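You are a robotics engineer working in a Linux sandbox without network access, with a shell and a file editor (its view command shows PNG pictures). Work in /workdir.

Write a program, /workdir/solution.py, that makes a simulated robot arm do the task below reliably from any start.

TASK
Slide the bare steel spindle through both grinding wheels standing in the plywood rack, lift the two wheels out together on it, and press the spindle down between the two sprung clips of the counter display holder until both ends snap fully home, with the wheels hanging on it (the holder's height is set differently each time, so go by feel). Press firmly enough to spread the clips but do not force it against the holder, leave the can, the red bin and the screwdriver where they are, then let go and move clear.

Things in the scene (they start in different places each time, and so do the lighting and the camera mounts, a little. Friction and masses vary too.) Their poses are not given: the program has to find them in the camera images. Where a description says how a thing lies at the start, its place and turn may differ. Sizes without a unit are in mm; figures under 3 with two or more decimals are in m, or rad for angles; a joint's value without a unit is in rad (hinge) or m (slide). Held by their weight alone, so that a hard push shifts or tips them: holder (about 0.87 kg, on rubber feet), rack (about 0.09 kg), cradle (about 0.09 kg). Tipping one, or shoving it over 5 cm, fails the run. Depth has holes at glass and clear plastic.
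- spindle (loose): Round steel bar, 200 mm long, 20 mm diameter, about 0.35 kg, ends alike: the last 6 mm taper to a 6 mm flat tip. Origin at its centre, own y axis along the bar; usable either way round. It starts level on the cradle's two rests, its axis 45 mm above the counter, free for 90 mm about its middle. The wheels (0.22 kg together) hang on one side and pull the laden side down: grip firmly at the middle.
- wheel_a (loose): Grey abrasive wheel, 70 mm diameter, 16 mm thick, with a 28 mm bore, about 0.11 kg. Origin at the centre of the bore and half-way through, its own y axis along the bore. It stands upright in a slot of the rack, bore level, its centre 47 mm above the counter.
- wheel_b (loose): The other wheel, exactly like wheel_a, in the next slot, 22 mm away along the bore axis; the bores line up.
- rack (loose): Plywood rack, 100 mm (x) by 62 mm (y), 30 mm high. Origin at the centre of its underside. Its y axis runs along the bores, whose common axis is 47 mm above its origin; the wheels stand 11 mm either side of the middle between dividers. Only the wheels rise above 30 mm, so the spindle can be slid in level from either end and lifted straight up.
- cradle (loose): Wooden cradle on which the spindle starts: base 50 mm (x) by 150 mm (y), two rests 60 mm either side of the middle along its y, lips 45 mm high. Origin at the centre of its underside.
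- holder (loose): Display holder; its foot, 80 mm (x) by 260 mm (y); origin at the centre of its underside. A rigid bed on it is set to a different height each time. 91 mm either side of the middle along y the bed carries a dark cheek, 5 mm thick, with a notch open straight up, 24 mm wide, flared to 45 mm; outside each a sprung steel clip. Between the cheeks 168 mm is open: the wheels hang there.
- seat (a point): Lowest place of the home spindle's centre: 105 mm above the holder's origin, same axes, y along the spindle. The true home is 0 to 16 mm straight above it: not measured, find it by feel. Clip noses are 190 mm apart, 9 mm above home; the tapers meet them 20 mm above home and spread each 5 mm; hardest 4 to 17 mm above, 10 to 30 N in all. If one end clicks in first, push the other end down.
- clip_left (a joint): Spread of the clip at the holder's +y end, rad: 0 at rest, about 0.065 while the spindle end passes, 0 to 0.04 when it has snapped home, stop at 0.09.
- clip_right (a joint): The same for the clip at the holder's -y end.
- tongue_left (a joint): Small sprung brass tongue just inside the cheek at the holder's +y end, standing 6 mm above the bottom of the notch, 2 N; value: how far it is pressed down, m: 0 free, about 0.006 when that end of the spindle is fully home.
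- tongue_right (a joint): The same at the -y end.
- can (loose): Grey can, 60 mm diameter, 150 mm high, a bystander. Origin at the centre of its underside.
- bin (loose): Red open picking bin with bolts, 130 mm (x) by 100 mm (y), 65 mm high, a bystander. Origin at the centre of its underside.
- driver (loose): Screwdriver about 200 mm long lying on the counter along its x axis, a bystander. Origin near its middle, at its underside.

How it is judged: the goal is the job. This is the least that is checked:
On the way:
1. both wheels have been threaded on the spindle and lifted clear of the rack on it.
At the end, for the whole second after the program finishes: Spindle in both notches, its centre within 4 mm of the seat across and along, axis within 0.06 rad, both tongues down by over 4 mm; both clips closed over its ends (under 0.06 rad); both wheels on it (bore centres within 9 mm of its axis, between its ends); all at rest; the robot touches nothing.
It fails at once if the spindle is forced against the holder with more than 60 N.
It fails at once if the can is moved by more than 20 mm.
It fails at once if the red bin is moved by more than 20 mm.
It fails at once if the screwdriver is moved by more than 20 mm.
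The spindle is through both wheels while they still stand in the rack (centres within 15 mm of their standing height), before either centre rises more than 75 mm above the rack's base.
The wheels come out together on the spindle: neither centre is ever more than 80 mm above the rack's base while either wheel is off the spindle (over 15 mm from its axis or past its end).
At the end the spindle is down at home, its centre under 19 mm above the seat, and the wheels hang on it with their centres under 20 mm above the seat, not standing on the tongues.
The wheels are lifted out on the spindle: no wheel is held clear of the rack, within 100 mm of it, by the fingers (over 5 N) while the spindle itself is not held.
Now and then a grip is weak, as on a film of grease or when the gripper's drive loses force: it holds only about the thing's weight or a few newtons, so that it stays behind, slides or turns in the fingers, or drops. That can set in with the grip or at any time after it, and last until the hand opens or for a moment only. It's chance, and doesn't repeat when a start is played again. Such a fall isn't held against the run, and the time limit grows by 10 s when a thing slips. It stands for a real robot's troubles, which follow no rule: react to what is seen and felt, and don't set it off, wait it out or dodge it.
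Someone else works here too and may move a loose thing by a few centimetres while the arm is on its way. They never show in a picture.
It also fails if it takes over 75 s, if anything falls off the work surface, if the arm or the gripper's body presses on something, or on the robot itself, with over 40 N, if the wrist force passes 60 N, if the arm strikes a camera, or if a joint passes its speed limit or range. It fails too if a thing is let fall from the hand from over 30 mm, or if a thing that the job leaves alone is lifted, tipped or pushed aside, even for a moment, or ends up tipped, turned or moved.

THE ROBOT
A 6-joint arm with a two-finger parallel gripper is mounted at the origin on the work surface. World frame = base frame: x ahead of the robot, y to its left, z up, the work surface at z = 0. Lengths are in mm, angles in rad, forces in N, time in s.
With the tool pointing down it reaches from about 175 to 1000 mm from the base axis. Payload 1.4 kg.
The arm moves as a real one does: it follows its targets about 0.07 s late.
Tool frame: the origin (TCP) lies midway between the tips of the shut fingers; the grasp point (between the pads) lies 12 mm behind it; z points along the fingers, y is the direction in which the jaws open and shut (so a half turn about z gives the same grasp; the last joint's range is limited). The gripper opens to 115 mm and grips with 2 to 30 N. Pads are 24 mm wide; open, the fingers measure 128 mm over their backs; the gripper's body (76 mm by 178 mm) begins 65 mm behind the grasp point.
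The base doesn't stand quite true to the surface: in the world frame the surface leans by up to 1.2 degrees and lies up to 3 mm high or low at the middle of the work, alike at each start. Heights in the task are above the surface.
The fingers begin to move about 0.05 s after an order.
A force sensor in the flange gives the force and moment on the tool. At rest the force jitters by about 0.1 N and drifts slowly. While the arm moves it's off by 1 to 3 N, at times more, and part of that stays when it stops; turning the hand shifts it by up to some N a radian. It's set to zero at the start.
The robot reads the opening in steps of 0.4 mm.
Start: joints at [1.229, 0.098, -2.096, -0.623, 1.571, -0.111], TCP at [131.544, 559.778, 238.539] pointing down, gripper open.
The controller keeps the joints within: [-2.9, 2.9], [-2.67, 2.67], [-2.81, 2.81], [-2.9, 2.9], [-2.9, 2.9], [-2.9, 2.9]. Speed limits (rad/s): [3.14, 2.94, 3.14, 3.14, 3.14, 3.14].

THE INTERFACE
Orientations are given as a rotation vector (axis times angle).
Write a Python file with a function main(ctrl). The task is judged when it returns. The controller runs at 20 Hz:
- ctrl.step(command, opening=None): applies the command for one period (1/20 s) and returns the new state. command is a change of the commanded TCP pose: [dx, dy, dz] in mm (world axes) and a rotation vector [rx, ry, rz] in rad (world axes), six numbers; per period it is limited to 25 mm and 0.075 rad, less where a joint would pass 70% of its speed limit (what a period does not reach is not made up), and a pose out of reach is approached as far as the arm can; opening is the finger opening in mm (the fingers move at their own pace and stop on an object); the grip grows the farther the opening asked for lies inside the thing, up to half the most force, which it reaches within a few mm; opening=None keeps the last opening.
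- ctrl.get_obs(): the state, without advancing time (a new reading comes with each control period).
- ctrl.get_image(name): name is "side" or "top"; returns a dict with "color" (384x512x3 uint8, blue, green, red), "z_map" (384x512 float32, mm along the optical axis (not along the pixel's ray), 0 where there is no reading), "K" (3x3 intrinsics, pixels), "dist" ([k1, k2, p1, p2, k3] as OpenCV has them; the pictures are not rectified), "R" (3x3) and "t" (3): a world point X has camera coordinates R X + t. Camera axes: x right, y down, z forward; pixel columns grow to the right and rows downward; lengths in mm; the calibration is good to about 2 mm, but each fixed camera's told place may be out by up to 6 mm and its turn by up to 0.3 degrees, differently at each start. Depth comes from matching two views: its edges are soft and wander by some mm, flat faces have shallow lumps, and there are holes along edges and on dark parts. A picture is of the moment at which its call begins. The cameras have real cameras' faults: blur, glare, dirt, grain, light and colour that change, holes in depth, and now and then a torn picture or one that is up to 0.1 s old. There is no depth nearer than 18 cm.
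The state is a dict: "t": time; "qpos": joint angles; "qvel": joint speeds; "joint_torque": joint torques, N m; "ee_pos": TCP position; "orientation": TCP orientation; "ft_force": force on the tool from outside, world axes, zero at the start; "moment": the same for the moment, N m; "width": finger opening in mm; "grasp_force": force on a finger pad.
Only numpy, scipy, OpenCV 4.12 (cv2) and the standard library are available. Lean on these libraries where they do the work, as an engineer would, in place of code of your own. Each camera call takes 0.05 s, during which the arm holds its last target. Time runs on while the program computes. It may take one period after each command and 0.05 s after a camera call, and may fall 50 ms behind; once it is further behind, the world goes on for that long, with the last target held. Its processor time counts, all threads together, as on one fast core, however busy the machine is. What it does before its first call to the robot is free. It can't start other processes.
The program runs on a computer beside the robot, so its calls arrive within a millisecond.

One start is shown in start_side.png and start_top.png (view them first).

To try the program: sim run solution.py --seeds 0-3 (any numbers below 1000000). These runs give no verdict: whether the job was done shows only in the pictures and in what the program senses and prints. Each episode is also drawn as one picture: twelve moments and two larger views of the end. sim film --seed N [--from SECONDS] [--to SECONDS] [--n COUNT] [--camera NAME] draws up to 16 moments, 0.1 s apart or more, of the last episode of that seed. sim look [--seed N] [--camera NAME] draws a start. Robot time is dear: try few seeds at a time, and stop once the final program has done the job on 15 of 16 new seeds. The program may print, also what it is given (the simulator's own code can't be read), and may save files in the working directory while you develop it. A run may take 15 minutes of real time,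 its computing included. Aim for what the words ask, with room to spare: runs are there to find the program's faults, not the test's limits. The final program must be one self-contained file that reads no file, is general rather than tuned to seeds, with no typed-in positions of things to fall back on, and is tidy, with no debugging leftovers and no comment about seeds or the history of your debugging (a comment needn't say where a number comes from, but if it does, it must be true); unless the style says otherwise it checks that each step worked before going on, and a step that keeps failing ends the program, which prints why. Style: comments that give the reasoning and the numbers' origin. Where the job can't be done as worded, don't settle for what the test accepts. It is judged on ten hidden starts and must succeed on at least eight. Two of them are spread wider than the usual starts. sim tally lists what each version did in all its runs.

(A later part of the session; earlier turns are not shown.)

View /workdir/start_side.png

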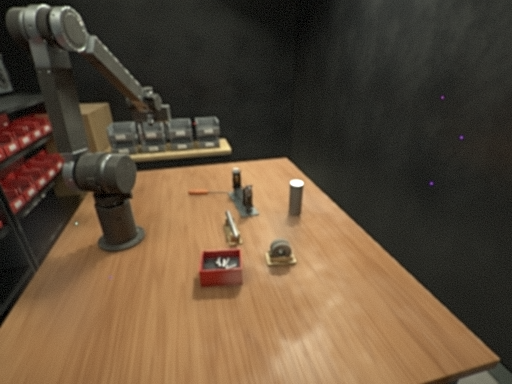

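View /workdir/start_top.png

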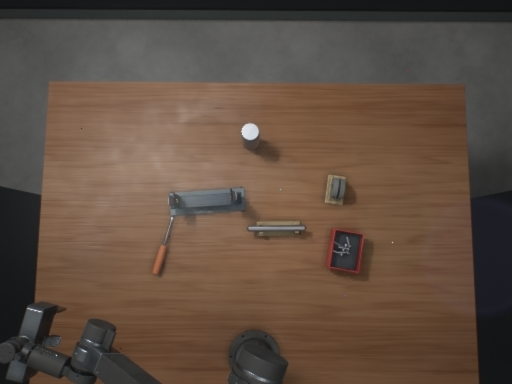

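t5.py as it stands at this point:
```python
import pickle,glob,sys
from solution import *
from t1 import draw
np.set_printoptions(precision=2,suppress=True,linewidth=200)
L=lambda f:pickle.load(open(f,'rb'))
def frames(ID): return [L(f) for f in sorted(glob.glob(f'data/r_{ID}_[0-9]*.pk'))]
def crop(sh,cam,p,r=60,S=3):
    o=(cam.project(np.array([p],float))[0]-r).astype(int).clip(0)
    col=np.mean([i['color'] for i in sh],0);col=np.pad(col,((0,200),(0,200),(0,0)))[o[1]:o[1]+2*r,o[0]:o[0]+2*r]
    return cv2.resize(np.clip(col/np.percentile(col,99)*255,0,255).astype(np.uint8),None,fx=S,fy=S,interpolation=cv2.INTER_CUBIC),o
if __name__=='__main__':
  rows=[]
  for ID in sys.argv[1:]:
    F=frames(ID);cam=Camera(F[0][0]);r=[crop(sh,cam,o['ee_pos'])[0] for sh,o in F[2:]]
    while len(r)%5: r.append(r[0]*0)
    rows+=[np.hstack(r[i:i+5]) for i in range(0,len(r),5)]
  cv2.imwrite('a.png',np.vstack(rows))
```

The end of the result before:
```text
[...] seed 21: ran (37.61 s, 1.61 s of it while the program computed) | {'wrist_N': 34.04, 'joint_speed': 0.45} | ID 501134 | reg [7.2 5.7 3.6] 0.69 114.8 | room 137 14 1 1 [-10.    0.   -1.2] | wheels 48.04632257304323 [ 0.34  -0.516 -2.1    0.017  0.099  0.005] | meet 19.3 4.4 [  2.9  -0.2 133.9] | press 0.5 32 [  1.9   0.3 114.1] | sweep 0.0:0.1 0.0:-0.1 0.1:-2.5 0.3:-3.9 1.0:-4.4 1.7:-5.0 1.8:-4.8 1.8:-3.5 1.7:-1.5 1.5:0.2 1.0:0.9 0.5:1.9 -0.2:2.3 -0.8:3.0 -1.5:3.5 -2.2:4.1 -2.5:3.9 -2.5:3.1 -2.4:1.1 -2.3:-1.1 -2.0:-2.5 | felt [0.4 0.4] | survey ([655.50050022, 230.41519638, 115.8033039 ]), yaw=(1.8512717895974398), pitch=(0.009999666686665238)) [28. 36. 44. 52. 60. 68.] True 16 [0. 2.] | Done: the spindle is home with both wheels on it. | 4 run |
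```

```bash
cd /workdir; cat > t9.py <<'E'
from t5 import *
for ID in sys.argv[1:]:
    log=L(f'data/r_{ID}_log.pk');print(ID);tags=[t for t,_,_ in log]
    starts=[i for i in range(1,len(log)) if tags[i].endswith('seat/press') and tags[i-1].endswith('seat/rest')]
    for i0 in starts:
        R=Rotation.from_euler('z',(Rotation.from_rotvec(log[i0][1]['orientation'])*Arm.TOOL).as_euler('ZYX')[0]).inv()
        f0=np.mean([o['ft_force'] for _,o,_ in log[i0-5:i0]],0);m0=np.mean([o['moment'] for _,o,_ in log[i0-5:i0]],0);p0=log[i0][1]['ee_pos'];i=i0;rows=[]
        while tags[i].endswith('seat/press'): o=log[i][1];rows.append(np.r_[R.apply(o['ee_pos']-p0)[[0,2]],R.apply(o['ft_force']-f0)[[0,2]],R.apply(o['moment']-m0)[1]*10]);i+=1
        rows=np.array(rows);n=len(rows)//3*3;print(np.array2string(rows[:n].reshape(-1,3,5).mean(1).T,precision=1,max_line_width=260,floatmode='fixed'))
        sw=[(R.apply(o['ee_pos']-p0)[0],R.apply(o['ft_force']-f0)[0]) for t,o,_ in log[i:i+110] if '_centre' in t or t.endswith('attempt/seat')]
        if len(sw)>50:
            sw=np.array(sw)[-62:];d=np.gradient(sw[:,0]);m=abs(d)>.12
            if m.sum()>8:
                c=np.linalg.lstsq(np.c_[sw[m,0],np.sign(d[m]),np.ones(m.sum())],sw[m,1],rcond=None)[0];print('seated at %.1f centre %.1f'%(sw[0,0],-c[2]/c[0]),c)
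E
python3 t9.py 410152 410154 410902 501134
```

```text
410152
[[ -0.1  -0.5  -0.5  -0.2  -0.3  -0.3  -0.2  -0.7  -2.1  -2.8  -3.0  -3.3  -3.6  -3.7  -4.2  -4.7  -5.0  -5.3  -5.6  -5.6  -4.4  -5.1  -6.4  -6.1  -4.0  -5.3  -6.0  -6.0]
 [  0.1  -0.3  -2.7  -5.1  -6.8  -8.3  -9.1  -9.6  -9.8 -10.3 -11.5 -12.3 -12.9 -13.6 -13.9 -14.2 -15.0 -15.9 -17.1 -19.7 -24.6 -27.5 -28.9 -31.3 -35.4 -35.8 -35.9 -36.0]
 [  0.1   0.0   0.0  -0.1  -0.4  -1.0  -1.4  -1.1  -0.4  -0.4  -0.7  -0.4  -0.6  -1.0  -0.4  -0.4  -0.3  -0.1   0.4   0.7  -1.8  -2.5  -2.6  -4.5   0.5   2.6   4.3   4.2]
 [  0.3   0.4   0.3   0.4   1.0   1.4   1.7   1.4   0.8   1.0   1.0   1.2   1.1   1.1   1.2   1.4   3.0   3.7   6.2   8.2   2.8   7.4  10.7   5.8  13.7  22.7  27.4  30.2]
 [ -0.1  -0.0   0.0   0.1   0.5   0.9   1.1   0.7   0.5   0.5   0.7   0.8   0.8   0.9   0.8   0.7   0.4  -0.2  -0.8  -1.6   2.1   4.2   5.3   9.0   0.5  -3.6  -7.2  -6.6]]
seated at -6.3 centre -5.3 [-0.99 -3.28 -5.25]
410154
[[  0.1   0.2   0.2   0.1   0.1   0.3   0.7   1.0   1.2   1.4   1.6   1.8   2.1   2.3   2.4   1.6   1.5   1.8   2.6   3.7   4.2   4.2   4.0   3.5]
 [  0.1  -0.2  -2.7  -5.0  -6.7  -8.0  -8.4  -8.7  -9.4 -10.3 -11.3 -11.7 -12.1 -13.3 -16.1 -21.4 -24.0 -25.6 -28.9 -31.4 -31.7 -31.8 -31.9 -32.1]
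 [  0.1  -0.3  -0.3   0.2   0.6   0.7   0.5   0.5   0.4   0.4   0.7   0.5   0.0   0.5   1.2  -1.4  -4.3  -5.3  -3.6  -2.2  -2.9  -0.6   2.3   2.2]
 [ -0.2  -0.3  -0.2   0.0   0.3   0.6   0.7   0.4   1.1   1.5   2.6   3.4   3.8   6.7   6.2   1.8   8.5   7.9   3.7  11.5  18.6  21.4  24.3  29.7]
 [  0.0  -0.0  -0.0   0.0  -0.4  -0.7  -0.7  -0.7  -0.9  -1.1  -1.1  -0.8  -0.8  -1.0  -3.1   1.0   6.8  10.6   8.1   5.8   6.4   1.5  -3.5  -4.3]]
seated at 3.6 centre 2.4 [-0.92 -2.53  2.16]
410902
[[ -0.1  -0.3  -0.4  -0.1  -0.1   0.2   0.6   0.8   0.9   0.9   1.2   1.2   1.3   1.3   1.3   1.2   0.9   0.5  -0.0  -0.5]
 [  0.1  -0.5  -2.8  -4.7  -4.9  -5.0  -5.9  -7.9  -9.8 -11.2 -11.6 -12.2 -14.1 -15.8 -16.8 -17.1 -17.5 -18.6 -19.3 -19.6]
 [  0.1   0.3   0.6   0.5   0.6   0.3   0.3  -0.1   0.4   0.7  -0.1   0.1  -0.2  -0.7  -0.8  -0.6  -0.4  -0.9  -0.4   0.1]
 [ -0.2   0.1   0.0   0.1   0.1   0.4   0.2   0.2   0.2   1.3   1.4   3.0   2.6   3.7   3.5   3.2   2.6   2.6   2.6   2.2]
 [ -0.1   0.0   0.0  -0.0   0.1   0.0   0.0   0.0  -0.0  -0.1   0.5   0.3  -0.7  -0.7  -0.4  -0.6  -0.7   0.3  -0.4  -1.2]]
[[ -0.1  -0.3  -0.3  -0.2  -0.3  -0.3  -0.5  -0.6  -1.0  -1.5  -1.9  -2.1  -2.4  -2.4  -1.5  -1.4  -1.7  -2.5  -3.7  -4.2  -4.1  -4.1]
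 [  0.2  -0.7  -3.0  -5.2  -6.5  -8.3 -10.1 -11.3 -11.5 -11.8 -12.3 -13.4 -15.0 -18.0 -22.8 -25.8 -27.7 -30.8 -33.0 -33.1 -33.2 -33.4]
 [ -0.2  -0.2  -0.4  -0.1  -0.3  -0.3  -0.6  -0.9  -0.9  -0.3  -0.2  -0.6  -0.0  -1.5   1.2   4.5   4.9   2.8   4.0   3.8  -0.3  -1.5]
 [ -0.2   0.0  -0.1  -0.1   0.1   0.1   0.5   1.3   0.8   1.3   2.1   4.5   7.6   5.3   1.5   9.9   7.1   4.2  16.0  21.2  21.9  29.6]
 [ -0.1  -0.0  -0.0  -0.1  -0.0   0.1   0.8   1.2   0.9   0.6   0.8   1.5   2.3   4.6  -0.1  -5.9  -9.5  -6.6  -6.1  -4.9   2.8   7.3]]
seated at -4.2 centre -7.9 [ 0.52 -6.08  4.11]
501134
[[ -0.0  -0.0  -0.0  -0.0  -0.0  -0.0   0.0   0.0   0.1   0.7   1.4   2.2   2.7   2.7   2.7   2.7   2.7   3.3   3.4   3.5   2.4   1.1   1.1   1.2   1.3]
 [  0.1  -0.1  -2.5  -5.0  -6.9  -8.7 -10.4 -12.0 -12.4 -12.6 -13.0 -13.5 -13.8 -14.9 -16.2 -18.1 -22.6 -27.1 -28.3 -29.3 -33.1 -35.3 -35.4 -35.4 -35.6]
 [  0.1   0.1   0.1   0.2  -0.1   0.1   0.5   1.0   0.9   0.9   0.9   0.4  -0.0  -0.1  -0.2  -0.4  -0.2   2.5   3.9   4.7   3.3   2.6   1.4  -1.1  -3.1]
 [ -0.0  -0.0   0.1   0.1  -0.1  -0.2   0.3   0.6   0.7   0.8   0.8   0.4   1.0   3.0   5.3   7.9   2.9   5.1  10.1  11.4   5.8  18.4  20.8  23.3  28.9]
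 [ -0.0  -0.1  -0.0  -0.0   0.0  -0.2  -0.5  -0.9  -0.9  -0.6  -0.5  -0.3  -0.1   0.4   0.9   1.6   1.9  -3.0  -6.1  -8.8  -7.1  -5.9  -4.1   0.5   4.7]]
seated at 1.6 centre 3.1 [-0.97 -2.97  3.04]
```

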